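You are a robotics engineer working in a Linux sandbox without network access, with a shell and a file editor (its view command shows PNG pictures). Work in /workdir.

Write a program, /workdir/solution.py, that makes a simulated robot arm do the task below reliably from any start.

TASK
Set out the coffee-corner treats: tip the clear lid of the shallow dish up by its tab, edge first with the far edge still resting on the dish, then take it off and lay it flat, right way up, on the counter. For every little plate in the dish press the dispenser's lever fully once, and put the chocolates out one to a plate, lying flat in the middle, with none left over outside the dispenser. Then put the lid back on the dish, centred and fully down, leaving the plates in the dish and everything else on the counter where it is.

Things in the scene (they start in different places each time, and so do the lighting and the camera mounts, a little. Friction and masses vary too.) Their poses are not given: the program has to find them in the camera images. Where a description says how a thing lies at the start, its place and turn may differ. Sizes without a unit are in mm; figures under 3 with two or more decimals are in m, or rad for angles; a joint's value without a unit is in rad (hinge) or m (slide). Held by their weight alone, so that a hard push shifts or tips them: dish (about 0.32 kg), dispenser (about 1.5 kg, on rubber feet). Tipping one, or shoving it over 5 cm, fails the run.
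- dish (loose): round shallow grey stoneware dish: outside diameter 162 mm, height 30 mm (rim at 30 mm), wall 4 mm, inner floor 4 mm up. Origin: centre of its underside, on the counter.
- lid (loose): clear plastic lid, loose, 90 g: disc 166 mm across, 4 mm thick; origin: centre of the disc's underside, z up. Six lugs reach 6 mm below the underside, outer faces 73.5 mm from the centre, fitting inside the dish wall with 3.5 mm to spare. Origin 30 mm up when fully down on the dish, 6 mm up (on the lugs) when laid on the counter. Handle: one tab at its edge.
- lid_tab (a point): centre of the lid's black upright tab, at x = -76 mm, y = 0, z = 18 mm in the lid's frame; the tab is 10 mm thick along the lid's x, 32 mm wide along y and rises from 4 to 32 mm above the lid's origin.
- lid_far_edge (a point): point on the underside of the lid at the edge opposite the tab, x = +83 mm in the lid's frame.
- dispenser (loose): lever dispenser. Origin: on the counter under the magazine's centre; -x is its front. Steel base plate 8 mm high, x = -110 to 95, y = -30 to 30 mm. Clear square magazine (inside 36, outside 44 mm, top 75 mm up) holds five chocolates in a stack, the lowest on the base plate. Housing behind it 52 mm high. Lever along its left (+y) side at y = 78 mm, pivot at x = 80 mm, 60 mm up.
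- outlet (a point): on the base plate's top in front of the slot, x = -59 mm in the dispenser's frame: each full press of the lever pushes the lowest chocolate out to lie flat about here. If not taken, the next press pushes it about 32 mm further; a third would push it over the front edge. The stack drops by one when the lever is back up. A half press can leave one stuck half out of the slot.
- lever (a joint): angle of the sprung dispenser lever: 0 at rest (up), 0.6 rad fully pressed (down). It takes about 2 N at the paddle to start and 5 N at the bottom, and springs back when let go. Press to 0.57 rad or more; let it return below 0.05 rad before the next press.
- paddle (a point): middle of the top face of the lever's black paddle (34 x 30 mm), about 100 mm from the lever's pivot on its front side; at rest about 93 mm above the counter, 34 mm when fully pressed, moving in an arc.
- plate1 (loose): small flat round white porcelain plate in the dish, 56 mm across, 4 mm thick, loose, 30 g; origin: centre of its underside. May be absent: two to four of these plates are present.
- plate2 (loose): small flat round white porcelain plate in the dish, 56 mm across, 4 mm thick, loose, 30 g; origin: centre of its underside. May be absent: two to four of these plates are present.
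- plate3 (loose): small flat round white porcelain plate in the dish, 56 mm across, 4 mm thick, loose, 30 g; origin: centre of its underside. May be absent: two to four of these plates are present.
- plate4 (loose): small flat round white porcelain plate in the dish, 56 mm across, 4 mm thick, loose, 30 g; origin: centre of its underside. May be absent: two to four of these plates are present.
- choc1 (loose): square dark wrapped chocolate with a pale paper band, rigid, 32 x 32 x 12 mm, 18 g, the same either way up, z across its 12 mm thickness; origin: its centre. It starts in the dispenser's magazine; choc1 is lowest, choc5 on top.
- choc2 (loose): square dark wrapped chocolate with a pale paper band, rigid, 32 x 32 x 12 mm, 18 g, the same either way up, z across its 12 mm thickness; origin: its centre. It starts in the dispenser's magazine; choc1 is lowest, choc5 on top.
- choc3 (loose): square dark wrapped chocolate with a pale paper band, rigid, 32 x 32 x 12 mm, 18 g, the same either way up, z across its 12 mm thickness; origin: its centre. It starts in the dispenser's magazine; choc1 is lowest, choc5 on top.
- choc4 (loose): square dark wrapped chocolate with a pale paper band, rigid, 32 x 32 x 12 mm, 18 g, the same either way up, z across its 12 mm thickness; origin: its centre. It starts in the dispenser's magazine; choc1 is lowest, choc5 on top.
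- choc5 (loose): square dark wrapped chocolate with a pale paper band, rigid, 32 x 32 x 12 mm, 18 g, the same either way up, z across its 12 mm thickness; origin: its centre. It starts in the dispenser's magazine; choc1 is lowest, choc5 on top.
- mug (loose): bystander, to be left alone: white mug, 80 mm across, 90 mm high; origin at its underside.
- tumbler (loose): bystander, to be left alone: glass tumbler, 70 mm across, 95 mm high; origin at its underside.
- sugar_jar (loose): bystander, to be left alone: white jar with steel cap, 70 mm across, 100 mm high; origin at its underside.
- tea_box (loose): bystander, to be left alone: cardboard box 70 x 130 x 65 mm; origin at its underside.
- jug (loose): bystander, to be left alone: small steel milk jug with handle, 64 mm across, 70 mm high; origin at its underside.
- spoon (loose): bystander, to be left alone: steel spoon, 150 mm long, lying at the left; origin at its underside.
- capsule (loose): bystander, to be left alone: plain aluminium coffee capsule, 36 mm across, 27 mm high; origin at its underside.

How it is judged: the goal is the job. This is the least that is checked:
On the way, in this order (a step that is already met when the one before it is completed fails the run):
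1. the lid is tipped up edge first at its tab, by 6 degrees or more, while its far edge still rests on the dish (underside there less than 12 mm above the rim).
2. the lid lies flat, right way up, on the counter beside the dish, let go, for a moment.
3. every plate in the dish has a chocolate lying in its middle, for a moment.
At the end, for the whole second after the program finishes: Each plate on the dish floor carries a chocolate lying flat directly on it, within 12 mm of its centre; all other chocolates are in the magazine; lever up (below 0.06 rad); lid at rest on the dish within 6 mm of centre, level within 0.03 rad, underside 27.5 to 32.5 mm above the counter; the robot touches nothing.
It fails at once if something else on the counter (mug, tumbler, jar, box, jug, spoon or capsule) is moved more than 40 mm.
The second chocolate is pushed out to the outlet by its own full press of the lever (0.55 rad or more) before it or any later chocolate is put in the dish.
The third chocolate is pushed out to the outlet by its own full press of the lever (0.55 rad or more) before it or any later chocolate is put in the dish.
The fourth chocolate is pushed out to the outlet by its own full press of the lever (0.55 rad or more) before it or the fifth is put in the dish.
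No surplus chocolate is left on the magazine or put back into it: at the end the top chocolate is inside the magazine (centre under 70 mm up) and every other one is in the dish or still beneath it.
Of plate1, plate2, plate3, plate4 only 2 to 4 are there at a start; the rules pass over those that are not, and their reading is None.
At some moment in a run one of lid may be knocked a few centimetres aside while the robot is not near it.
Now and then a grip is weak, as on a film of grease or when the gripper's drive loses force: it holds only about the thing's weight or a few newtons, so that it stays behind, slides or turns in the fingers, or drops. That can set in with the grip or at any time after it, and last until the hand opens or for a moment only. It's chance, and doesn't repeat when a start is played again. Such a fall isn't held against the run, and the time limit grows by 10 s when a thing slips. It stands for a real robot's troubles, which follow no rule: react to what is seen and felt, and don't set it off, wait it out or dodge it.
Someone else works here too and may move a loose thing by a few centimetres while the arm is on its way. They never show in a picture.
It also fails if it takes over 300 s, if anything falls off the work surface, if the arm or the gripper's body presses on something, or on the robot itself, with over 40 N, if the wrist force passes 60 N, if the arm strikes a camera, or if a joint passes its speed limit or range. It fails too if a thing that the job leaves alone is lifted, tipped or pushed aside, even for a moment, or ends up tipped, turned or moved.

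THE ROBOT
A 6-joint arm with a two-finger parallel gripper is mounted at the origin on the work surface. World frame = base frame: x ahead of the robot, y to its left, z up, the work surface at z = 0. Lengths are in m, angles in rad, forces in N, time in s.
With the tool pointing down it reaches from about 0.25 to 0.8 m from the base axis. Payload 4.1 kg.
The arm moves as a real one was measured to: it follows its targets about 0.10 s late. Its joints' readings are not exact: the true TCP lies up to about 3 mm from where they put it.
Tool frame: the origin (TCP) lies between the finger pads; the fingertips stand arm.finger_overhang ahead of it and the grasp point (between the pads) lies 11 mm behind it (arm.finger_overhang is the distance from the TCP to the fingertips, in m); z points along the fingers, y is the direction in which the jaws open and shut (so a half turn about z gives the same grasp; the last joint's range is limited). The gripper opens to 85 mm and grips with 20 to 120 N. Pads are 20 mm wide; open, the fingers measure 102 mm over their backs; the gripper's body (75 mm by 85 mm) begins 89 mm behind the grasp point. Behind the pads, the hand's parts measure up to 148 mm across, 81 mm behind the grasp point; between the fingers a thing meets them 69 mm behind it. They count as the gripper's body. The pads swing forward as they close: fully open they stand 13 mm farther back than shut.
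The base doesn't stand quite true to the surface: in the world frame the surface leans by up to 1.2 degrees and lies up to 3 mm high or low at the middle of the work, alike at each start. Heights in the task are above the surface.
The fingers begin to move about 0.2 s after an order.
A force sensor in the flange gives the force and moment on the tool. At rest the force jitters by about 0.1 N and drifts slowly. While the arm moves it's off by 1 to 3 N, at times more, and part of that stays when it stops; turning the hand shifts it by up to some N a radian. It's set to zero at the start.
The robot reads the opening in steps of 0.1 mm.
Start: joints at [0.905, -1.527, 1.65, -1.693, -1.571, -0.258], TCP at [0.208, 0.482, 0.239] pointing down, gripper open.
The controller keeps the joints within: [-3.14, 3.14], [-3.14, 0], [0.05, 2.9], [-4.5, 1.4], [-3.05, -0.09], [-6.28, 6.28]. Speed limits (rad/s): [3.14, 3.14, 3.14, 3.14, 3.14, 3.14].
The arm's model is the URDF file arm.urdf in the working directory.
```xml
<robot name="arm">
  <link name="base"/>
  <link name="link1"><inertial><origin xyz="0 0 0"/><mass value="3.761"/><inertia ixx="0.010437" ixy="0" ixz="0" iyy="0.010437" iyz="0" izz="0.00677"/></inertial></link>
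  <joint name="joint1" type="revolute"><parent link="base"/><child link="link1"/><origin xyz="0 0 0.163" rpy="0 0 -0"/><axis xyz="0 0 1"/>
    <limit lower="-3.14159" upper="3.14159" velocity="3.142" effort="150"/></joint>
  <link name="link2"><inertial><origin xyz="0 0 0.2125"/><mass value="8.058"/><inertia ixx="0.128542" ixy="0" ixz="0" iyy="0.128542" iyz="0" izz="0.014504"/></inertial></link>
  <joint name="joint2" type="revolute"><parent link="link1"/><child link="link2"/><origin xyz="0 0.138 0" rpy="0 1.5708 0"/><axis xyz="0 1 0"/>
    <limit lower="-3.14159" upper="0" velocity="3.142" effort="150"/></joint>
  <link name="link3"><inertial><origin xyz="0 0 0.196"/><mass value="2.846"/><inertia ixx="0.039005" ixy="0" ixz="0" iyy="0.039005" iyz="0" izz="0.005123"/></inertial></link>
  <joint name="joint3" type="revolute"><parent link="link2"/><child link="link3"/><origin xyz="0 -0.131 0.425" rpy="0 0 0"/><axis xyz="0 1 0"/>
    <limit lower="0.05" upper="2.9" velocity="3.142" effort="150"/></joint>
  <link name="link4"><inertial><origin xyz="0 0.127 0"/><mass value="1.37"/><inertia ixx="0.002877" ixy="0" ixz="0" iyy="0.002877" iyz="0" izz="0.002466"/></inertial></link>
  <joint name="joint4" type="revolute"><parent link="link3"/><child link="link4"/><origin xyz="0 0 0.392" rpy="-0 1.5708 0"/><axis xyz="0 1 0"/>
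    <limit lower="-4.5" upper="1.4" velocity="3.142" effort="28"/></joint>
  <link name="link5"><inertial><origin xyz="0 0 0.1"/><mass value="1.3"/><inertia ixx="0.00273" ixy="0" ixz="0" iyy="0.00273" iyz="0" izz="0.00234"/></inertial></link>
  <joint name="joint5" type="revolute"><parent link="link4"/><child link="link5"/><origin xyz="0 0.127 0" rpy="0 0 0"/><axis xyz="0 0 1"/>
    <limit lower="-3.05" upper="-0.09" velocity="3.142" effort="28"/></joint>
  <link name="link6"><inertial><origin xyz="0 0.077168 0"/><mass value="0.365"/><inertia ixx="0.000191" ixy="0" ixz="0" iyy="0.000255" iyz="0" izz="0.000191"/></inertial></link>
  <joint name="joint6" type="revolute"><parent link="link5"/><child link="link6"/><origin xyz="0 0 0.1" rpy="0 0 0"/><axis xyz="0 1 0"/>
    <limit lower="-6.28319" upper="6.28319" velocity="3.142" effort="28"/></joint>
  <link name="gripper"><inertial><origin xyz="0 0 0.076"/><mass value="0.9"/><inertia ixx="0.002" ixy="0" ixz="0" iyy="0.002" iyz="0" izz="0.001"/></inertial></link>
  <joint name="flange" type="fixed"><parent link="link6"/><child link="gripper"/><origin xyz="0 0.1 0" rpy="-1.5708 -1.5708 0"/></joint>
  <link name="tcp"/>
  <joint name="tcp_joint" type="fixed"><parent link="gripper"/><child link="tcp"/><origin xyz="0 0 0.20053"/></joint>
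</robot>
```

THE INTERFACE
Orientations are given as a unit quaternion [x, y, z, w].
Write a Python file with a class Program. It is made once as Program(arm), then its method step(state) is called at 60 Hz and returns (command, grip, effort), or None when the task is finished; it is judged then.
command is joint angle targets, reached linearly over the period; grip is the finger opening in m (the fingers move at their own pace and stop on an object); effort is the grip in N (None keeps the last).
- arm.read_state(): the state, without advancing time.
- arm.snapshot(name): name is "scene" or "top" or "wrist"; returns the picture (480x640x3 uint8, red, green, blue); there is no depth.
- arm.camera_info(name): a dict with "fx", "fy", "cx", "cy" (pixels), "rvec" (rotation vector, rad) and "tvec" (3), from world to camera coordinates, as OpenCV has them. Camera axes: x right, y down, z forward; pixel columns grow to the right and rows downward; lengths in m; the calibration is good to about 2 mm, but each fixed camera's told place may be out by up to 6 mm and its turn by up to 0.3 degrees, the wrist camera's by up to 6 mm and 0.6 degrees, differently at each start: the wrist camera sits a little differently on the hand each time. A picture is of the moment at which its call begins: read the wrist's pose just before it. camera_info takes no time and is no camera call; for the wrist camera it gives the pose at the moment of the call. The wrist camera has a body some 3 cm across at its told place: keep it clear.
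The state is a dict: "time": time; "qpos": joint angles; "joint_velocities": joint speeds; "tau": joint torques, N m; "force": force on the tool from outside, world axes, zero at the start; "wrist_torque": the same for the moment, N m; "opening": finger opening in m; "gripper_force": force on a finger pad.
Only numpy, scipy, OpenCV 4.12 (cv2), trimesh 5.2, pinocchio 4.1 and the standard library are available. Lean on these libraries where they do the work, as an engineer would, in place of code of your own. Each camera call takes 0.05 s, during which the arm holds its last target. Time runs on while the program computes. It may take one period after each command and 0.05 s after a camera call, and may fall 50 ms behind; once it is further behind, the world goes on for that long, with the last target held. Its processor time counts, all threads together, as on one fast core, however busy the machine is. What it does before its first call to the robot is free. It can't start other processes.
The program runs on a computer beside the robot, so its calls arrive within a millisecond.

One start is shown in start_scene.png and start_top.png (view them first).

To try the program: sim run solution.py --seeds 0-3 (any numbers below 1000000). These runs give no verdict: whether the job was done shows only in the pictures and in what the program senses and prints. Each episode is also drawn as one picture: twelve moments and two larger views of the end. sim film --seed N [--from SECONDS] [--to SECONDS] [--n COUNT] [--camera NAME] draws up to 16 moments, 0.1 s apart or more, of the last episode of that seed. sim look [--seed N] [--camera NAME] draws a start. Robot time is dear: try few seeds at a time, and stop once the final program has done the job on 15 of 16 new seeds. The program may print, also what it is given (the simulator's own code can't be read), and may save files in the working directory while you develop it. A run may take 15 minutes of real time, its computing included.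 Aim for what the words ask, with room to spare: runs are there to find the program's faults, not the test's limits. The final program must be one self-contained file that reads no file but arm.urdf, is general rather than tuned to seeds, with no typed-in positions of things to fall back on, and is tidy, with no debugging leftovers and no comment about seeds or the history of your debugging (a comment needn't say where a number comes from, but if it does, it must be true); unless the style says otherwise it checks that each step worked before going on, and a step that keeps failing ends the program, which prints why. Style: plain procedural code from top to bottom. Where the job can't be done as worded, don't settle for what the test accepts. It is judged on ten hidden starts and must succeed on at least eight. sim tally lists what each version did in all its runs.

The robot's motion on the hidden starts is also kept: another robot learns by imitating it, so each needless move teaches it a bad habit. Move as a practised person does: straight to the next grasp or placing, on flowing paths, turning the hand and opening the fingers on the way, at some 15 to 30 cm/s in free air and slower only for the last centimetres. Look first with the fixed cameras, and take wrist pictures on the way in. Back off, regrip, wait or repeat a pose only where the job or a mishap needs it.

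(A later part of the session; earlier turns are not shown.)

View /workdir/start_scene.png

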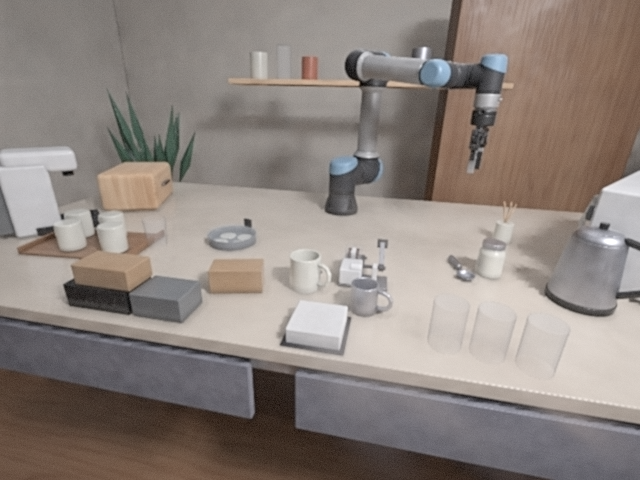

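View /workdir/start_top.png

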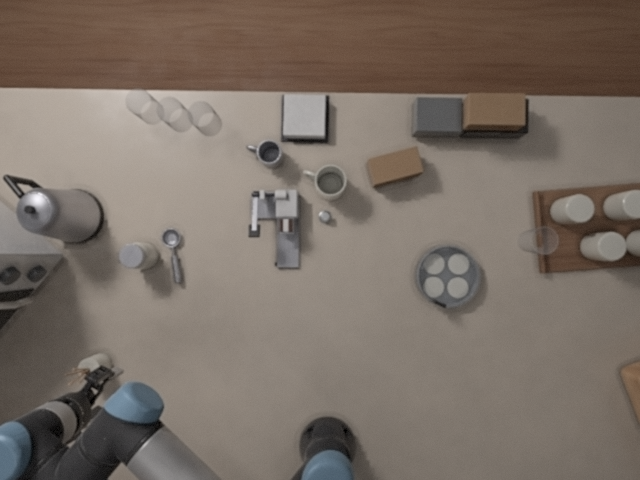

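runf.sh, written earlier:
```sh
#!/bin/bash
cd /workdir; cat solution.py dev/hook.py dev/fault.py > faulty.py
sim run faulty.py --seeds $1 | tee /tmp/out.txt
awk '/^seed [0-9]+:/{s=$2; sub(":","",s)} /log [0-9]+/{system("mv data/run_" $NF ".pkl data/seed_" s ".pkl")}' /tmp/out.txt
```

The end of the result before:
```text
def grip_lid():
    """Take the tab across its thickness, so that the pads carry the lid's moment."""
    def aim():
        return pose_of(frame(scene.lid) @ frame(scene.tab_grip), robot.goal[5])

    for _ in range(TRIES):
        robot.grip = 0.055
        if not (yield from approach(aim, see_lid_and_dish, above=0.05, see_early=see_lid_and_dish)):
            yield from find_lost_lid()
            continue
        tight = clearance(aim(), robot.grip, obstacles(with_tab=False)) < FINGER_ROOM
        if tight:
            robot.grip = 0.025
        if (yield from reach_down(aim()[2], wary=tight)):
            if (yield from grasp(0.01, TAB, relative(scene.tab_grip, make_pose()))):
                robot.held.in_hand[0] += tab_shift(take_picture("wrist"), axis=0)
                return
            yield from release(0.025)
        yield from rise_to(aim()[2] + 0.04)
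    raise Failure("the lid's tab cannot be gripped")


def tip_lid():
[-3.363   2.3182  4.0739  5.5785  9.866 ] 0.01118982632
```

```bash
cd /workdir/dev && cat > e1.py <<'E'
from ed import *
rep('''            yield from release(0.025)
        yield from rise_to(aim()[2] + 0.04)
''','''            yield from release(0.025)
''')
rep('hand_parts(opening)[:3]','hand_parts(opening)')
rep('def hand_parts(opening):','@cache\ndef hand_parts(opening):')
rep('from itertools import product','from functools import cache\nfrom itertools import product')
rep('''            if apart(aim(), robot.goal) > 0.03:
                travel(aim() + make_pose(z=above))
            elif steer(aim()) < 0.012:''','''            target = aim()
            if apart(target, robot.goal) > 0.03:
                travel(target + make_pose(z=above))
            elif steer(target) < 0.012:''')
done()
E
python e1.py; python t21.py
cat > fault.py <<'E'

# ======== development: put chocolates down off centre, towards the wall
_left = [3]
_td = touch_down
def touch_down(height, *a, **k):
    if robot.held and robot.held.solid is CHOC and _left[0] and not getattr(robot, "skip", 0):
        _left[0] -= 1; robot.skip = 1
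        c = compose(robot.goal, robot.held.in_hand); d = (c - scene.dish)[:2]; d /= np.linalg.norm(d)
        c[5] += np.random.uniform(-.7, .7); r = .077
        while True:
            c[:2] = scene.dish[:2] + d * r
            if apart(placed(c, CHOC), scene.dish).max() < .075: break
            r -= .0005
        c[2] = .04; stroke(hand_for(c) - robot.goal, .1); yield from arrive(); print("forced drop by the wall", round(r, 3))
        robot.grip = .037; yield from wait(.3); robot.grip = 0; yield from wait(1)
    if robot.held and robot.held.solid is CHOC: robot.skip = 0
    return (yield from _td(height, *a, **k))
E
./runf.sh 21,23
```

```text
[-3.363   2.3182  4.0739  5.5785  9.866 ] 0.012949669763333333
seed 21: ran (61.65 s)
  peaks (forces smoothed over 0.04 s; joint_speed as a share of its limit): {'wrist_N': 14.76, 'joint_speed': 0.46}; upsets: ['lid knocked at 44.8 s']
  printed:
    log 782496434213
    forced drop by the wall 0.054
    the chocolate slipped
    forced drop by the wall 0.056
    the chocolate slipped
    forced drop by the wall 0.054
    the chocolate slipped
    done: 4 plates served
seed 23: ran (71.25 s)
  peaks (forces smoothed over 0.04 s; joint_speed as a share of its limit): {'wrist_N': 13.53, 'joint_speed': 0.51}; upsets: ['lid knocked at 39.0 s']
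  printed:
    log 782796618676
    forced drop by the wall 0.055
    the chocolate slipped
    forced drop by the wall 0.054
    the chocolate slipped
    forced drop by the wall 0.053
    the chocolate slipped
    done: 4 plates served
seed 21 drawn, picture: /workdir/pics/film_56_21.png
seed 23 drawn, picture: /workdir/pics/film_56_23.png
2 run
```

```bash
cd /workdir/dev && python show.py 23 8 40 | grep -v "^   *\(see_\|fit\|tab\)" | cut -c1-150; python t17.py 21 23 | grep end; python t11.py 21 23; cat > t22.py <<'E'
import cProfile,pstats
cProfile.run(open('/workdir/dev/t21.py').read(),'/tmp/p');pstats.Stats('/tmp/p').sort_stats('tottime').print_stats(8)
E
python t22.py | tail -16
```

View /workdir/pics/m3.png

```text
8.88 <approach (True, array([ 0.5717, -0.2379,  0.123 ,  0.    ,  0.    , -0.1526]))
8.88 >touch_down [0.036, 0.004, 0.02]
10.12 <touch_down (np.float64(0.03624983383068251), array([ 0.5717, -0.2379,  0.0362,  0.    ,  0.    , -0.1526]))
10.35 <dispense (None, array([ 0.5717, -0.2379,  0.085 ,  0.    ,  0.    , -0.1526]))
11.03 <approach (True, array([ 0.5198, -0.3087,  0.088 ,  0.    ,  0.    , -0.141 ]))
12.08 <grasp (True, array([ 0.5198, -0.3087,  0.011 ,  0.    ,  0.    , -0.141 ]))
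12.08 <pick_choc (None, array([ 0.5198, -0.3087,  0.011 ,  0.    ,  0.    , -0.141 ]))
15.37 <approach (True, array([ 0.4388,  0.4173,  0.0737,  0.    ,  0.    , -0.141 ]))
18.22 <approach (True, array([ 0.4364,  0.4227,  0.0837,  0.    ,  0.    , -1.3397]))
20.05 <grasp (True, array([ 0.4364,  0.4227,  0.011 ,  0.    ,  0.    , -1.3397]))
20.05 <pick_choc (None, array([ 0.4364,  0.4227,  0.011 ,  0.    ,  0.    , -1.3397]))
20.62 <approach (True, array([ 0.4411,  0.4188,  0.0767,  0.    ,  0.    , -1.3397]))
20.62 >touch_down [np.float64(0.011), 0.002, 0.01]
21.80 <touch_down (np.float64(0.011171433774905964), array([ 0.4411,  0.4188,  0.0112,  0.    ,  0.    , -1.3397]))
22.37 <put_choc (np.True_, array([ 0.4411,  0.4188,  0.0712,  0.    ,  0.    , -1.3397]))
25.00 <approach (True, array([ 0.5718, -0.2379,  0.123 ,  0.    ,  0.    , -0.1528]))
25.00 >touch_down [0.036, 0.004, 0.02]
26.23 <touch_down (np.float64(0.03624278805100593), array([ 0.5718, -0.2379,  0.0362,  0.    ,  0.    , -0.1528]))
26.47 <dispense (None, array([ 0.5718, -0.2379,  0.085 ,  0.    ,  0.    , -0.1528]))
27.15 <approach (True, array([ 0.5199, -0.3086,  0.088 ,  0.    ,  0.    , -0.1468]))
28.20 <grasp (True, array([ 0.5199, -0.3086,  0.011 ,  0.    ,  0.    , -0.1468]))
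28.20 <pick_choc (None, array([ 0.5199, -0.3086,  0.011 ,  0.    ,  0.    , -0.1468]))
31.42 <approach (True, array([ 0.4962,  0.391 ,  0.056 ,  0.    ,  0.    , -0.6704]))
33.90 <approach (True, array([ 0.4979,  0.3877,  0.061 ,  0.    ,  0.    , -2.4599]))
35.50 <grasp (True, array([ 0.4979,  0.3877,  0.011 ,  0.    ,  0.    , -2.4599]))
35.50 <pick_choc (None, array([ 0.4979,  0.3877,  0.011 ,  0.    ,  0.    , -2.4599]))
35.77 <approach (True, array([ 0.4933,  0.3864,  0.056 ,  0.    ,  0.    , -2.4599]))
35.77 >touch_down [np.float64(0.011), 0.002, 0.01]
36.73 <touch_down (np.float64(0.011156077313565353), array([ 0.4933,  0.3864,  0.0112,  0.    ,  0.    , -2.4599]))
37.30 <put_choc (np.True_, array([ 0.4933,  0.3864,  0.0712,  0.    ,  0.    , -2.4599]))
39.80 <approach (True, array([ 0.5718, -0.2377,  0.123 ,  0.    ,  0.    , -0.153 ]))
39.80 >touch_down [0.036, 0.004, 0.02]
  end True [1.6 1.  0.2] 0.71
  end True [-0.2  0.7  0.1] 0.89
21 [-0.8606 -0.3766]
23 [0.4706 0.1425]
         3487073 function calls (3463210 primitive calls) in 12.435 seconds

   Ordered by: internal time
   List reduced from 3453 to 8 due to restriction <8>

   ncalls  tottime  percall  cumtime  percall filename:lineno(function)
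   252123    1.569    0.000    1.569    0.000 {method 'reduce' of 'numpy.ufunc' objects}
     9000    1.365    0.000    4.489    0.000 /workdir/solution.py:792(clearance)
    59649    0.911    0.000    1.450    0.000 /workdir/solution.py:58(frame)
    41912    0.837    0.000    0.997    0.000 /workdir/solution.py:79(transform)
    45244    0.567    0.000    1.678    0.000 /workdir/solution.py:92(apart)
     3890    0.348    0.000    0.348    0.000 {built-in method _pickle.load}
```

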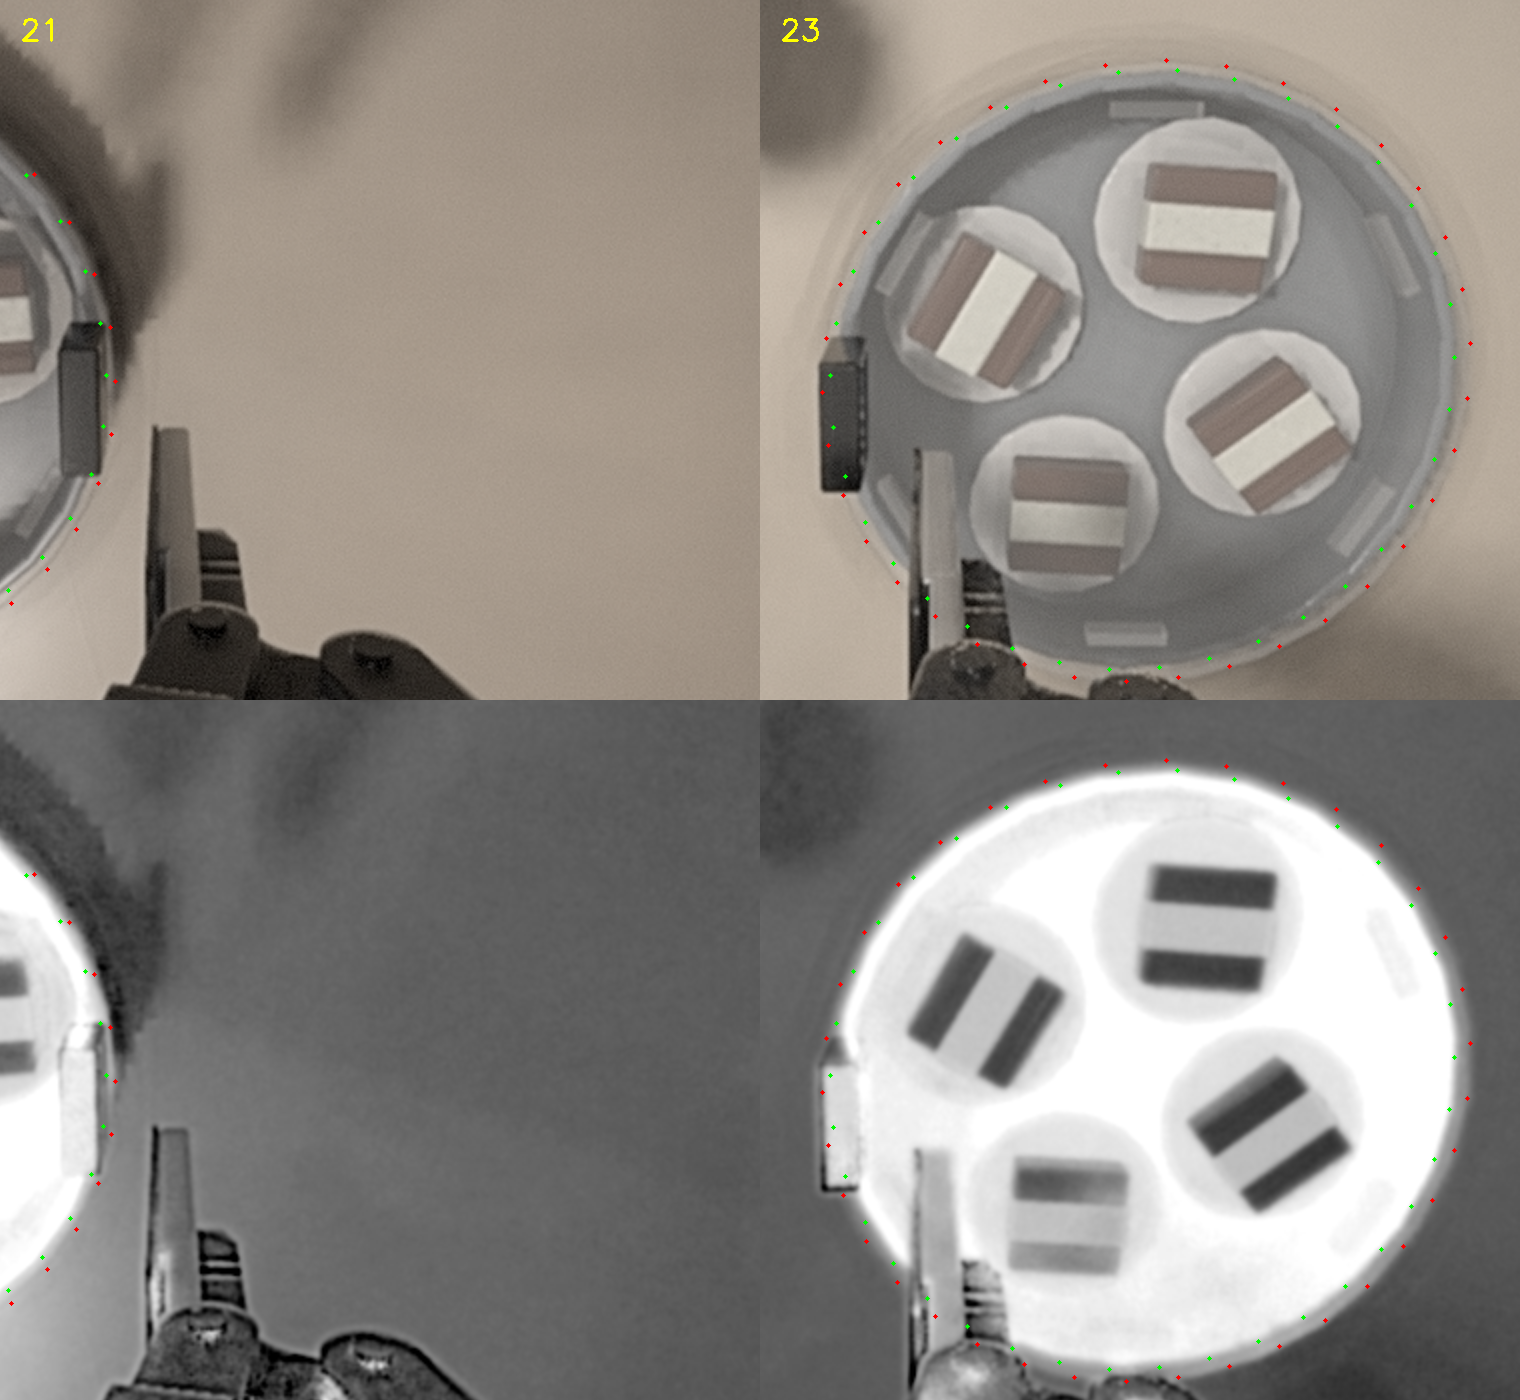

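```bash
cd /workdir/dev && python - <<'E'
from show import *
p=pictures(load(21))[-1];print([(f[3],round(f[2][1],2)) for f in p[1]]);save('m.png',np.hstack([cv2.resize(p[0][2],None,fx=2,fy=2)[60:860,:760],tile(p[0],p[1][-2:],2)[60:860,:760]]))
E
```

View /workdir/pics/m.png

```text
[('see_lid', 0.0), ('see_lid', 0.0), ('see_lid', 0.0), ('see_lid', 0.0), ('see_lid', 0.0), ('see_lid', 0.0), ('see_lid', np.float64(0.88)), ('see_lid', np.float64(0.63)), ('see_lid', np.float64(0.93)), ('see_lid', np.float64(0.7)), ('lid_is_seated', np.float64(0.47)), ('lid_is_seated', np.float64(0.71))]
```

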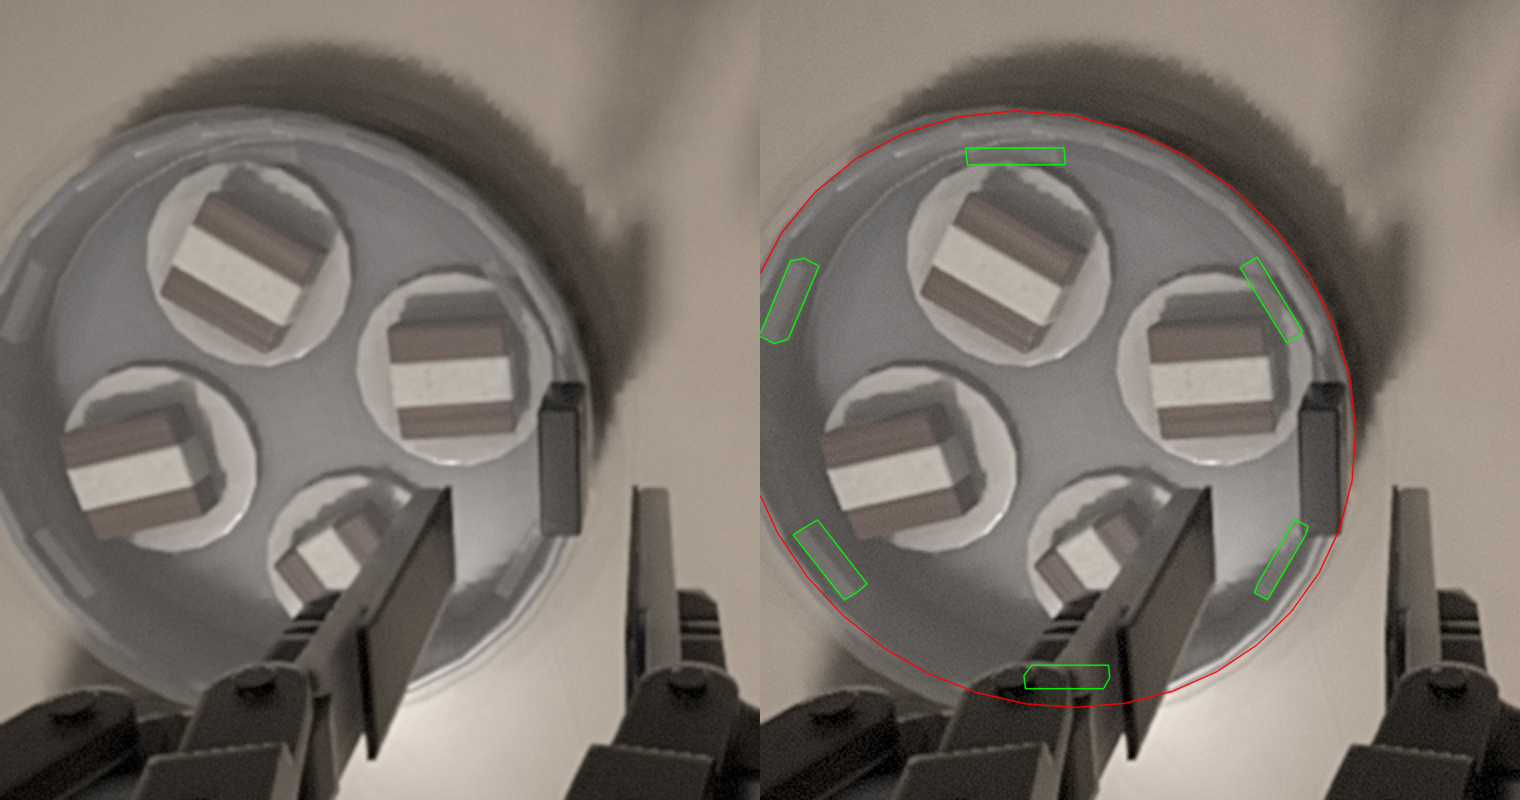

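```bash
cd /workdir/dev && cat > e1.py <<'E'
from ed import *
rep('''    rim = [(view.cool, 0.012, silhouette(view, DISH_RIM, scene.dish))]
    dish, _ = fit_edges(view, rim, scene.dish, [0.003, 0.003, 0, 0, 0, 0], (6, 4, 2))
    seat = dish + make_pose''','''    see_dish(view, 0.02)
    seat = scene.dish + make_pose''')
rep('return agreement > 0.7 and apart(lid, seat)','return agreement > 0.55 and apart(lid, seat)')
done()
E
python e1.py;  python t17.py 0 2 3 4 5 6 7 9 10 11 12 13 15 16 17 14 18 19 20 21 22 23 | awk '$1=="end" || $1=="seed"' | paste -sd' ' | sed 's/seed/\nseed/g';python t17.py 21 | tail -5
```

```text

seed 0   end True [ 0.2  1.4 -0.2] 0.97 
seed 2   end True [0.6 2.1 0.2] 0.99 
seed 3   end True [1.6 1.6 0.4] 1.0 
seed 4   end True [-0.   1.9 -0.1] 0.9 
seed 5   end True [-0.4  0.4  0.6] 1.0 
seed 6   end True [ 0.   2.1 -0.2] 0.91 
seed 7   end True [0.2 1.5 0.7] 0.92 
seed 9   end True [-0.7  0.6  1. ] 1.0 
seed 10   end True [0.8 1.7 0. ] 0.95 
seed 11   end True [-0.6  1.   1.3] 0.91 
seed 12   end True [-0.2  0.   0.2] 0.97 
seed 13   end True [-0.5  0.8  1. ] 1.0 
seed 15   end True [1.2 1.8 0.3] 0.96 
seed 16   end True [-0.3  0.2  0.4] 0.95 
seed 17   end True [-0.2  0.2  0.4] 0.93 
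seed 14   end False [-1.8 -2.9  1.9] 0.51   end False [-0.9 -0.2  2.6] 0.36   end True [ 0.1 -2.   0.2] 0.95 
seed 18   end False [-5.   0.6  3.9] 0.9   end False [2.8 3.4 1.6] 0.59   end True [-0.1  1.   0.5] 0.99 
seed 19   end False [-3.   4.4  3.5] 0.78   end False [-0.5  2.6  3.8] 0.9   end True [-1.4 -0.4  1.3] 0.99 
seed 20   end True [-0.7  0.2  0.4] 0.98 
seed 21   end True [-0.8 -0.8  0.2] 0.71 
seed 22   end True [-0.6  0.6  0.2] 1.0 
seed 23   end True [-0.7  0.9  0.1] 0.89
  57.25 at [-38.2 -29.   70.2] slid 0.0 held [ 0.2 -0. ] dz 1.9 0.72 0.025 dish False [0. 0. 0.] [0.74, 0.0, 0.0, 0.0]
  57.82 at [  0.6  39.3 116. ] slid 0.0 held [-0.  -0.5] dz 0.4 0.06 0.027 dish True [3.1 1.7 0. ] [0.87]
  58.22 at [ -0.8  15.4 107.9] slid 0.0 held [ 0.  -0.3] dz 0.1 0.00 0.026 dish True [-0.2 -0.   0. ] [0.94]
  58.60 at [-0.1 -0.  55.1] slid 0.0 held [-0.3 -0.6] dz -1.2 0.00 0.025 dish True [0.2 0.2 0. ] [0.79, 0.41, 0.86, 0.78]
  end True [-0.8 -0.8  0.2] 0.71
```

```bash
cd /workdir/dev && cat > e1.py <<'E'
from ed import *
rep('    if contrast < 0.03 or agreement < 0.5:\n','    if agreement < (0.5 if contrast > 0.03 else 0.7):\n')
done()
E
python e1.py; python -m pyflakes ../solution.py; awk 'length>120' ../solution.py; sed -n '1,45p;/^# -* keeping clear/,$p' ../solution.py; python off.py | tail -26 | cut -c1-200
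```

```text
"""Coffee-corner treats: open the dish, put one chocolate on each plate, close the dish.

Poses are (x, y, z, roll, pitch, yaw) in the counter's frame. The hand's frame has its origin
at the shut fingertips, z up the fingers, y along the jaws and x towards the wrist camera.
Every action is a generator that yields once per control period; do_job() at the end runs them.
"""
from functools import cache
from itertools import product
from pathlib import Path
from types import SimpleNamespace

import cv2
import numpy as np
import pinocchio as pin
from scipy.signal import fftconvolve
from scipy.spatial import KDTree

cv2.setNumThreads(1)

PERIOD = 1 / 60
CAMERA_PAUSE = 0.05
LAG = 0.1                    # the arm follows its targets this late
FAST, RISING, SINKING, CAREFUL, GENTLE = 0.28, 0.2, 0.15, 0.1, 0.028
HEADROOM = 0.015             # kept above things on the way
FINGER_ROOM = 0.004          # wanted beside the fingers
TRIES = 6
GRIP_FORCE = 20
COUNTER_IN_BASE = (0, 0, 0.0067, -0.0137, 0.0168, 0)     # measured by touching the counter

DISH_RADIUS, RIM, PLATE_TOP, LUG = 0.081, 0.030, 0.008, 0.006
LID_RADIUS, TAB_X, TAB_TOP = 0.083, -0.076, 0.032
TAB_GRIP_Z = 0.009           # fingertips above the lid's origin
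TIP_ANGLE = np.radians(15)
CHOC_GRIP_Z = -0.003         # fingertips above a chocolate's centre
PRESS_SPOT = (-0.018, 0.078)
PADDLE_UP, PADDLE_DOWN = 0.098, 0.036                    # fingertip heights over that spot
BYSTANDER_HEIGHT = 0.1       # the tallest of them
OUTLET = (-0.059, 0, 0.014)

robot = SimpleNamespace()    # the arm's state and the motion under way
scene = SimpleNamespace()    # where things were last seen


class Failure(Exception):
    """A step cannot be done; the program ends."""
# ---------------------------------------------------------------- keeping clear

DISPENSER_TOPS = np.vstack([box_mm(range(-22, 23, 11), range(-22, 23, 11), (75,)),
                            box_mm(range(-30, 96, 10), (63, 78, 93), (99,)),
                            box_mm(range(25, 96, 14), range(-30, 61, 15), (72,))])
BASE_PLATE_TOP = box_mm(range(-110, 21, 13), range(-30, 31, 15), (8,))
DISH_TOP = np.vstack([drum_mm(77.5, (30,), 60), drum_mm(81, (30,), 30)])
LID_TOP = drum_mm(83, (4,), 40)
CHOC_TOP = box_mm((-16, 0, 16), (-16, 0, 16), (6,))


def obstacles(with_tab=True):
    """Points on the tops of the things that the hand has to clear."""
    points = [scene.bystanders, placed(scene.dispenser, DISPENSER_TOPS), placed(scene.dish, DISH_TOP)]
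    if with_tab and not (robot.held and robot.held.solid is TAB):
        points.append(placed(scene.lid, TAB))
    return np.vstack(points)


def safe_height(hand, points):
    """How high the fingertips must be here for the hand and its load to clear everything."""
    needed = points[:, 2] - 2 * np.maximum(apart(points, hand) - 0.036, 0)
    if robot.held and robot.held.solid is TAB:
        lid = compose(hand * [1, 1, 1, 0, 0, 1], robot.held.in_hand)
        hanging = hand[2] - lid[2] + LUG + max(robot.held.slid, 0.015 * robot.held.loosened)
        under_lid = points[:, 2] + hanging - 6 * np.maximum(apart(points, lid) - LID_RADIUS - 0.008, 0)
        needed = np.maximum(needed, under_lid)
    return needed.max(initial=0) + HEADROOM


def clearance(hand, opening, points):
    """Least horizontal gap between the hand, with the space between its fingers, and things with these tops."""
    local = transform(np.linalg.inv(frame(hand)), points[apart(points, hand) < 0.12])
    gap = 1.0
    for part in hand_parts(opening):
        near = local[local[:, 2] > part[:, 2].min(), :2]
        gap = (abs(near) - abs(part[:, :2]).max(axis=0)).max(axis=1).min(initial=gap)
    return gap


def roomy_pose(hands, opening):
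    """Of these hand poses, one with room for the fingers that is near the first and needs little turning."""
    points = np.vstack([obstacles(), placed(scene.dispenser, BASE_PLATE_TOP), placed(scene.lid, LID_TOP)]
                       + [placed(choc, CHOC_TOP) for choc in served_chocs()])
    points = points[apart(points, hands[0]) < 0.13]

    def merit(hand):
        turn = abs(hand[5] - robot.goal[5])
        effort = 0.001 * turn + 0.001 * (turn > 0.2) + 0.1 * apart(hand, hands[0])
        return min(clearance(hand, opening, points), FINGER_ROOM) - effort

    return max(hands, key=merit)


def place_for_lid():
    """A free patch of counter near the dish, in easy reach and off the chocolates' way."""
    spots = scene.free[apart(scene.free, scene.dish) < 0.4][::3]
    tabs = spots + placed(make_pose(yaw=scene.lid[5]), [TAB_X, 0, 0])
    spots = spots[(apart(tabs, [0, 0]) > 0.29) & (apart(tabs, [0, 0]) < 0.7)]
    things = np.vstack([obstacles(), placed(scene.dispenser, BASE_PLATE_TOP)])
    room = KDTree(things[:, :2]).query(spots[:, :2])[0] - LID_RADIUS
    way = np.linspace(placed(scene.dispenser, OUTLET), scene.dish[:3], 30)
    off_way = KDTree(way[:, :2]).query(spots[:, :2])[0] - LID_RADIUS
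    cost = apart(spots, scene.dish) + 0.4 * apart(spots, scene.dispenser)
    elbow_room = KDTree(scene.bystanders[:, :2]).query(spots[:, :2])[0] - LID_RADIUS
    cost += 6 * np.maximum(0.055 - room, 0) + 2 * np.maximum(0.09 - elbow_room, 0) + 3 * np.maximum(0.03 - off_way, 0)
    cost[room < 0.015] = np.inf
    if not np.isfinite(cost.min(initial=np.inf)):
        raise Failure("there is no room on the counter for the lid")
    return make_pose(*spots[cost.argmin(), :2], LUG, yaw=scene.lid[5])


# ---------------------------------------------------------------- reaching

def hand_for(pose):
    """The hand pose that puts the held thing at this pose."""
    return pose_of(frame(pose) @ np.linalg.inv(frame(robot.held.in_hand)), robot.goal[5])


def steer(target):
    """Bend the motion under way towards a corrected target; return the size of the correction."""
    change = (target - robot.goal) * [1, 1, 0, 1, 1, 1]
    stroke(change)
    return max(np.linalg.norm(change[:2]), 0.04 * abs(change[5]))


def approach(aim, see, above, see_early=None):
    """Fly to just above aim(), correcting it from wrist pictures taken on the way in.

    Returns whether the target was seen, with the hand still moving so that the descent can follow on.
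    """
    travel(aim() + make_pose(z=above))
    if see_early and time_left() > 0.9:
        yield from arrive(early=0.75)
        see_early((yield from glance()))
        yield from tick()
        steer(aim())
    missed = False
    for _ in range(TRIES):
        yield from arrive(early=0.3)
        if see((yield from glance())):
            yield from tick()
            target = aim()
            if apart(target, robot.goal) > 0.03:
                travel(target + make_pose(z=above))
            elif steer(target) < 0.012:
                return True
        elif missed:
            break
        else:
            missed = True
            travel(compose(robot.goal, make_pose(x=-0.04, z=0.04)))
            yield from arrive()
    yield from arrive()
    return False


def reach_down(height, wary):
    """Lower the open fingers round a thing, feeling their way if wary; tell whether they got there."""
    if wary and not (yield from lower_to(max(height + 0.015, RIM + 0.008), CAREFUL, early=0.15)):
        return False
    return (yield from lower_to(height, GENTLE if wary else SINKING, early=0.05))


def rise_to(height):
    """Start straight up, levelling the hand, and return in time for the next move to follow on."""
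    stroke(np.r_[robot.goal[:2], height, 0, 0, robot.goal[5]] - robot.goal, RISING)
    yield from arrive(early=0.27)


def look_around(see):
    """After a loss: look from higher up with the wrist camera, then swing aside for the top camera."""
    spot = robot.goal * [1, 1, 0, 0, 0, 1]
    travel(compose(spot, make_pose(x=-0.02, z=0.2)))
    yield from arrive()
    if see(take_picture("wrist"), 0.15):
        return True
    bearing = np.arctan2(spot[1], spot[0])
    for swing in (-0.9, 0.7):
        aside = bearing + swing * np.sign(bearing)
        travel(make_pose(0.35 * np.cos(aside), 0.35 * np.sin(aside), 0.25, yaw=spot[5]))
        yield from arrive()
        if see(take_picture("top"), 0.3):
            return True
    return False


def note_slip(what):
    """Stop, and return the pose that the thing had when it left the fingers."""
    print(f"the {what} slipped")
    pose = compose(hand_now(), robot.held.in_hand)
    robot.held = None
    brake()
    return pose


# ---------------------------------------------------------------- the lid

def find_lost_lid():
    if not (yield from look_around(lambda view, radius: see_lid(view, radius, turn=1.4))):
        raise Failure("the lid is not to be found")


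def see_lid_and_dish(view):
    if apart(scene.lid, scene.dish) < DISH_RADIUS:
        before = scene.dish
        see_dish_and_plates(view, covered=True)
        scene.lid = scene.lid + scene.dish - before
    return see_lid(view)


def grip_lid():
    """Take the tab across its thickness, so that the pads carry the lid's moment."""
    def aim():
        return pose_of(frame(scene.lid) @ frame(scene.tab_grip), robot.goal[5])

    for _ in range(TRIES):
        robot.grip = 0.055
        if not (yield from approach(aim, see_lid_and_dish, above=0.05, see_early=see_lid_and_dish)):
            yield from find_lost_lid()
            continue
        tight = clearance(aim(), robot.grip, obstacles(with_tab=False)) < FINGER_ROOM
        if tight:
            robot.grip = 0.025
        if (yield from reach_down(aim()[2], wary=tight)):
            if (yield from grasp(0.01, TAB, relative(scene.tab_grip, make_pose()))):
                robot.held.in_hand[0] += tab_shift(take_picture("wrist"), axis=0)
                return
            yield from release(0.025)
    raise Failure("the lid's tab cannot be gripped")


def tip_lid():
    """Swing the tab up about the dish's far rim; if the lid stays behind, lower it again."""
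    hinge = compose(compose(robot.goal, robot.held.in_hand), make_pose(x=DISH_RADIUS))
    tipped = compose(compose(hinge, make_pose(pitch=TIP_ANGLE)), make_pose(x=-DISH_RADIUS))
    swing = hand_for(tipped) - robot.goal
    stroke(swing, 0.07)
    yield from arrive(early=0.15)
    see_slide((yield from glance()))
    if robot.held.slid > 0.012:
        stroke(-swing * (1 - robot.held.slid / swing[2]), 0.03)
        yield from arrive()
        raise Slipped


def set_lid_down(place, onto_dish):
    """Carry the lid to place(), lower it until it rests and let go."""
    def aim():
        return hand_for(make_pose(*place()[:3], yaw=robot.goal[5] + robot.held.in_hand[5]))

    def see(view):
        see_held_lid(view)
        return not onto_dish or see_dish(view)

    def slack():
        return TAB_TOP - TAB_GRIP_Z if robot.held.loosened else robot.held.slid + LUG

    yield from rise_to(max(robot.goal[2] + 0.01, RIM + LUG + TAB_GRIP_Z + HEADROOM))
    if not (yield from approach(aim, see, above=0.04, see_early=see_held_lid if onto_dish else None)):
        raise Failure("the lid's place is not to be seen")
    if onto_dish:       # the lugs have little play: line them up once more from close above the rim
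        yield from lower_to(aim()[2] + slack() + 0.01, CAREFUL, early=0.1)
        see((yield from glance()))
        steer(aim())
    yield from touch_down(aim()[2], 0.002, 0.01, slack())
    scene.lid = resting_lid(compose(robot.goal, robot.held.in_hand))
    yield from release(0.035)
    yield from rise_to(robot.goal[2] + 0.06)


def open_dish():
    side = min((-np.pi / 2, np.pi / 2), key=lambda turn: abs(scene.lid[5] + turn - robot.goal[5])
               + 2 * abs(scene.lid[5] + turn - scene.dispenser[5]))
    scene.tab_grip = make_pose(x=TAB_X, z=TAB_GRIP_Z, yaw=side)
    for _ in range(TRIES):
        yield from grip_lid()
        correct_survey()
        spot = place_for_lid()
        try:
            if apart(scene.lid, scene.dish) < DISH_RADIUS:
                yield from tip_lid()
            yield from set_lid_down(lambda: spot, onto_dish=False)
            if not see_lid((yield from glance()), 0.03):
                yield from find_lost_lid()
            if apart(scene.lid, scene.dish) > DISH_RADIUS + LID_RADIUS + 0.01:
                return
        except Slipped:
            scene.lid = resting_lid(note_slip("lid"))
            yield from release(0.055)
    raise Failure("the lid cannot be laid on the counter")


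def close_dish():
    for _ in range(TRIES):
        yield from grip_lid()
        try:
            yield from set_lid_down(lambda: scene.dish + make_pose(z=RIM), onto_dish=True)
            yield from arrive()
            if lid_is_seated(take_picture("wrist")):
                return
            print("the lid is not seated")
        except Slipped:
            scene.lid = resting_lid(note_slip("lid"))
            yield from release(0.055)
    raise Failure("the lid cannot be seated on the dish")


# ---------------------------------------------------------------- the chocolates

def dispense():
    """Push the paddle down to its stop with the shut fingers, and let it come up again."""
    def aim():
        return pose_of(frame(scene.dispenser) @ frame(make_pose(*PRESS_SPOT, PADDLE_UP)), robot.goal[5])

    robot.grip = 0.0
    for _ in range(TRIES):
        if not (yield from approach(aim, see_dispenser, above=0.025)):
            continue
        felt = yield from touch_down(PADDLE_DOWN, 0.004, 0.02)
        yield from rise_to(0.085)
        scene.choc = outlet = compose(scene.dispenser, make_pose(*OUTLET))
        if felt is not None and felt < PADDLE_DOWN + 0.003:
            return
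        print("the lever's stop was not felt; looking at the outlet before pressing again")
        if (yield from approach(lambda: outlet, see_choc, above=0.05)) and apart(scene.choc, outlet) < 0.004:
            return
    raise Failure("the lever cannot be pressed fully")


def empty_plates():
    return [plate for plate in scene.plates if plate.choc is None]


def find_lost_choc():
    if not (yield from look_around(see_choc)):
        raise Failure("a chocolate is not to be found")


def pick_choc():
    """Take the loose chocolate by two opposite sides, off centre if something is in the fingers' way."""
    failed = []

    def aim():
        yaw = nearest_turn(scene.choc[5], robot.goal[5], np.pi / 2)
        hands = [compose(make_pose(*scene.choc[:3], yaw=yaw + turn), make_pose(x=shift, z=CHOC_GRIP_Z))
                 for shift in (0, -0.007, 0.007, -0.014, 0.014) for turn in (0, -np.pi / 2, np.pi / 2)]
        untried = [hand for hand in hands
                   if not any(apart(hand, old) < 0.003 and abs(np.sin(hand[5] - old[5])) < 0.3 for old in failed)]
        return roomy_pose(untried or hands, robot.grip)

    for _ in range(TRIES):
        astray = apart(scene.choc, placed(scene.dispenser, OUTLET)) > 0.015
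        robot.grip = opening = 0.04 if astray else 0.05
        if not (yield from approach(aim, see_choc, above=0.05)):
            yield from find_lost_choc()
            continue
        if (yield from reach_down(scene.choc[2] + CHOC_GRIP_Z, wary=astray)):
            if (yield from grasp(0.031, CHOC, make_pose(x=relative(robot.goal, scene.choc)[0], z=-CHOC_GRIP_Z))):
                return
            yield from release(opening)
        failed.append(robot.goal)
    raise Failure("a chocolate cannot be gripped")


def put_choc(plate):
    """Lay the held chocolate on the plate; tell whether it is then seen in the middle."""
    def aim():
        yaws = robot.goal[5] + np.radians([0, -15, 15, -30, 30, -50, 50, -70, 70, 90])
        return roomy_pose([hand_for(make_pose(*plate.pose[:2], PLATE_TOP + 0.006, yaw=yaw)) for yaw in yaws], 0.037)

    if not (yield from approach(aim, see_dish_and_plates, above=0.045)):
        raise Failure("the dish is not to be seen")
    yield from touch_down(aim()[2], 0.002, 0.01, slack=0.007)
    scene.choc = compose(robot.goal, robot.held.in_hand)
    yield from release(0.037)
    robot.grip = 0.046
    yield from rise_to(robot.goal[2] + 0.06)
    if not see_choc((yield from glance()), 0.02):
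        yield from find_lost_choc()
    return apart(scene.choc, plate.pose) < 0.007


def serve(plate):
    yield from dispense()
    for _ in range(TRIES):
        try:
            yield from pick_choc()
            if (yield from put_choc(plate)):
                plate.choc = scene.choc
                return
        except Slipped:
            fell = note_slip("chocolate")
            scene.choc = make_pose(*fell[:2], floor_under(fell) + 0.006, yaw=fell[5])
    raise Failure("a chocolate cannot be laid on its plate")


# ---------------------------------------------------------------- the job

def do_job():
    calibrate_wrist_camera()
    survey()
    yield from open_dish()
    while empty_plates():
        yield from serve(max(empty_plates(), key=lambda plate: apart(plate.pose, scene.dispenser)))
    yield from close_dish()
    print(f"done: {len(scene.plates)} plates served")


class Program:
    def __init__(self, arm):
        set_up_arm(arm)
        self.job = do_job()

    def step(self, state):
        robot.state = state
        try:
            next(self.job)
        except StopIteration:
            return None
        except Failure as reason:
            print("giving up:", reason)
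            return None
        return next_command()
0 [-3.9  2.2 -0.6 -0.  -1.6 -1.5] 1.0 | [0.0, np.float64(0.92), np.float64(1.0), np.float64(1.0), np.float64(1.0), np.float64(1.0), np.float64(1.0), np.float64(0.85), np.float64(0.86)] [0.08, 0.26, 0.
1 [ 2.4  3.1 -1.  -0.5 -4.9 -3.3] 0.99 | [0.0, np.float64(0.89), np.float64(0.92), np.float64(0.92), np.float64(0.81), np.float64(0.85), np.float64(0.81), 0.0, np.float64(0.97)] [0.08, 0.21, 0.2, 0.19
2 [ 0.4  3.4  2.1 -0.4  3.4  3.4] 1.0 | [0.0, np.float64(0.97), np.float64(1.0), np.float64(1.0), np.float64(0.88), np.float64(1.0), np.float64(0.96), np.float64(1.0), np.float64(0.96)] [0.08, 0.22, 0
3 [ 0.4 -0.2 -2.6 -0.9 -2.3 -1.8] 1.0 | [0.0, np.float64(0.84), np.float64(0.67), np.float64(0.67), np.float64(1.0), np.float64(1.0), np.float64(0.85), np.float64(0.85), np.float64(0.96)] [0.08, 0.21,
4 [ 1.3 -5.4  1.2 -0.2  0.9  1.8] 1.0 | [0.0, np.float64(0.89), np.float64(0.92), np.float64(0.92), np.float64(0.92), np.float64(1.0), np.float64(0.96), np.float64(0.31), np.float64(0.78)] [0.08, 0.28
5 [ 0.3 -2.6  4.1 -0.5 -1.7 -2.5] 1.0 | [0.0, np.float64(0.76), np.float64(0.94), np.float64(0.94), np.float64(0.77), np.float64(1.0), np.float64(1.0), np.float64(0.27), np.float64(0.95)] [0.08, 0.16,
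6 [ 2.2  0.8 -4.5 -0.5 -2.4 -3.3] 0.98 | [0.0, np.float64(0.95), np.float64(0.97), np.float64(0.97), np.float64(1.0), np.float64(0.92), np.float64(0.96), 0.0, np.float64(0.96)] [0.08, 0.22, 0.2, 0.16,
7 [-1.7  0.2 -1.2 -2.   0.8 -0.4] 0.99 | [0.0, np.float64(0.95), np.float64(0.83), np.float64(0.81), np.float64(0.92), np.float64(1.0), np.float64(1.0), np.float64(0.85), np.float64(0.88)] [0.08, 0.23
8 [-2.6  1.  -0.5 -1.8  3.8  4.6] 0.97 | [0.0, np.float64(0.82), np.float64(0.89), np.float64(0.86), np.float64(1.0), np.float64(1.0), np.float64(0.92), 0.0, np.float64(0.96)] [0.08, 0.25, 0.24, 0.21,
9 [ 2.4 -0.1 -1.3  0.1  0.5  0. ] 1.0 | [0.0, np.float64(0.89), np.float64(0.94), np.float64(0.94), np.float64(1.0), np.float64(0.85), np.float64(0.31), 0.0, np.float64(0.81)] [0.08, 0.27, 0.2, 0.08, 
10 [-3.6  2.4  3.7  0.3 -2.4 -1.7] 0.98 | [0.0, np.float64(0.87), np.float64(0.92), np.float64(0.92), np.float64(1.0), np.float64(1.0), np.float64(0.42), np.float64(0.27), np.float64(0.95)] [0.08, 0.2
11 [ 1.2  3.5  3.5 -0.8  4.6  3.5] 1.0 | [0.0, np.float64(0.89), np.float64(0.94), np.float64(0.94), np.float64(0.96), np.float64(1.0), np.float64(0.27), np.float64(0.35), np.float64(0.95)] [0.08, 0.2
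12 [-0.3 -1.5 -4.5 -0.3 -2.5 -0.8] 1.0 | [0.0, np.float64(0.89), np.float64(0.92), np.float64(0.92), np.float64(1.0), np.float64(1.0), np.float64(1.0), np.float64(1.0), np.float64(0.86)] [0.08, 0.25, 
13 [ 2.7  0.2 -2.4  0.1  3.   2.4] 1.0 | [0.0, np.float64(0.89), np.float64(0.94), np.float64(0.94), np.float64(1.0), np.float64(1.0), np.float64(0.85), np.float64(1.0), np.float64(0.87)] [0.08, 0.22,
14 [ 1.5  2.3 -0.3 -0.1 -2.  -1.6] 1.0 | [0.0, np.float64(0.95), np.float64(1.0), np.float64(1.0), np.float64(1.0), np.float64(1.0), np.float64(0.92), 0.0, np.float64(0.88)] [0.08, 0.24, 0.23, 0.19, 0
15 [-5.4 -0.5 -4.  -2.  -1.  -0.6] 1.0 | [0.0, np.float64(0.87), np.float64(0.94), np.float64(0.94), np.float64(1.0), np.float64(1.0), 0.0, 0.0, np.float64(0.95)] [0.08, 0.22, 0.18, 0.05, 0.05, 0.06] 
16 [-1.4  3.3 -2.3 -1.1  2.4  2. ] 1.0 | [0.0, np.float64(0.89), np.float64(0.92), np.float64(0.92), np.float64(1.0), np.float64(0.96), np.float64(1.0), np.float64(0.88), np.float64(0.93)] [0.08, 0.27
17 [-1.1 -3.2 -4.3 -0.8  1.3  2.8] 0.98 | [0.0, np.float64(0.95), np.float64(0.97), np.float64(0.97), np.float64(1.0), np.float64(1.0), 0.0, np.float64(0.27), np.float64(0.93)] [0.07, 0.19, 0.18, 0.06
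18 [ 0.8  4.1 -3.1  0.8  0.6  1.7] 1.0 | [0.0, np.float64(0.76), np.float64(0.94), np.float64(0.92), np.float64(1.0), np.float64(0.85), 0.0, 0.0, np.float64(0.84)] [0.08, 0.24, 0.18, 0.08, 0.04, 0.06]
19 [-3.2  0.7  0.4  1.2  0.2  2.3] 0.99 | [0.0, np.float64(0.97), np.float64(0.97), np.float64(0.97), np.float64(1.0), np.float64(1.0), np.float64(1.0), np.float64(0.88), np.float64(0.86)] [0.08, 0.25
20 [-0.1 -1.8 -1.6 -0.2  2.9  1.6] 1.0 | [0.0, np.float64(0.89), np.float64(0.83), np.float64(0.69), np.float64(0.88), np.float64(0.85), np.float64(0.85), np.float64(0.81), np.float64(0.98)] [0.07, 0.
21 [ 0.2 -0.  -2.4 -1.4 -0.8 -1.2] 1.0 | [0.0, np.float64(0.84), np.float64(0.92), np.float64(0.89), np.float64(1.0), np.float64(1.0), np.float64(1.0), np.float64(0.81), np.float64(0.91)] [0.07, 0.21,
22 [ 0.9  1.2  2.3  0.5  0.3 -1.6] 0.96 | [0.0, np.float64(0.89), np.float64(0.97), np.float64(0.97), np.float64(1.0), np.float64(1.0), np.float64(0.92), np.float64(0.27), np.float64(0.83)] [0.08, 0.1
23 [ 0.2  2.1 -4.2 -1.3  2.7  2.8] 0.99 | [0.0, np.float64(0.84), np.float64(0.89), np.float64(0.89), np.float64(1.0), np.float64(1.0), np.float64(0.69), np.float64(0.85), np.float64(0.95)] [0.07, 0.2
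[-0.2587  0.6395 -0.9798 -0.4835  0.2448  0.354 ] [2.1369 2.2999 2.6158 0.8092 2.4048 2.2859]
```

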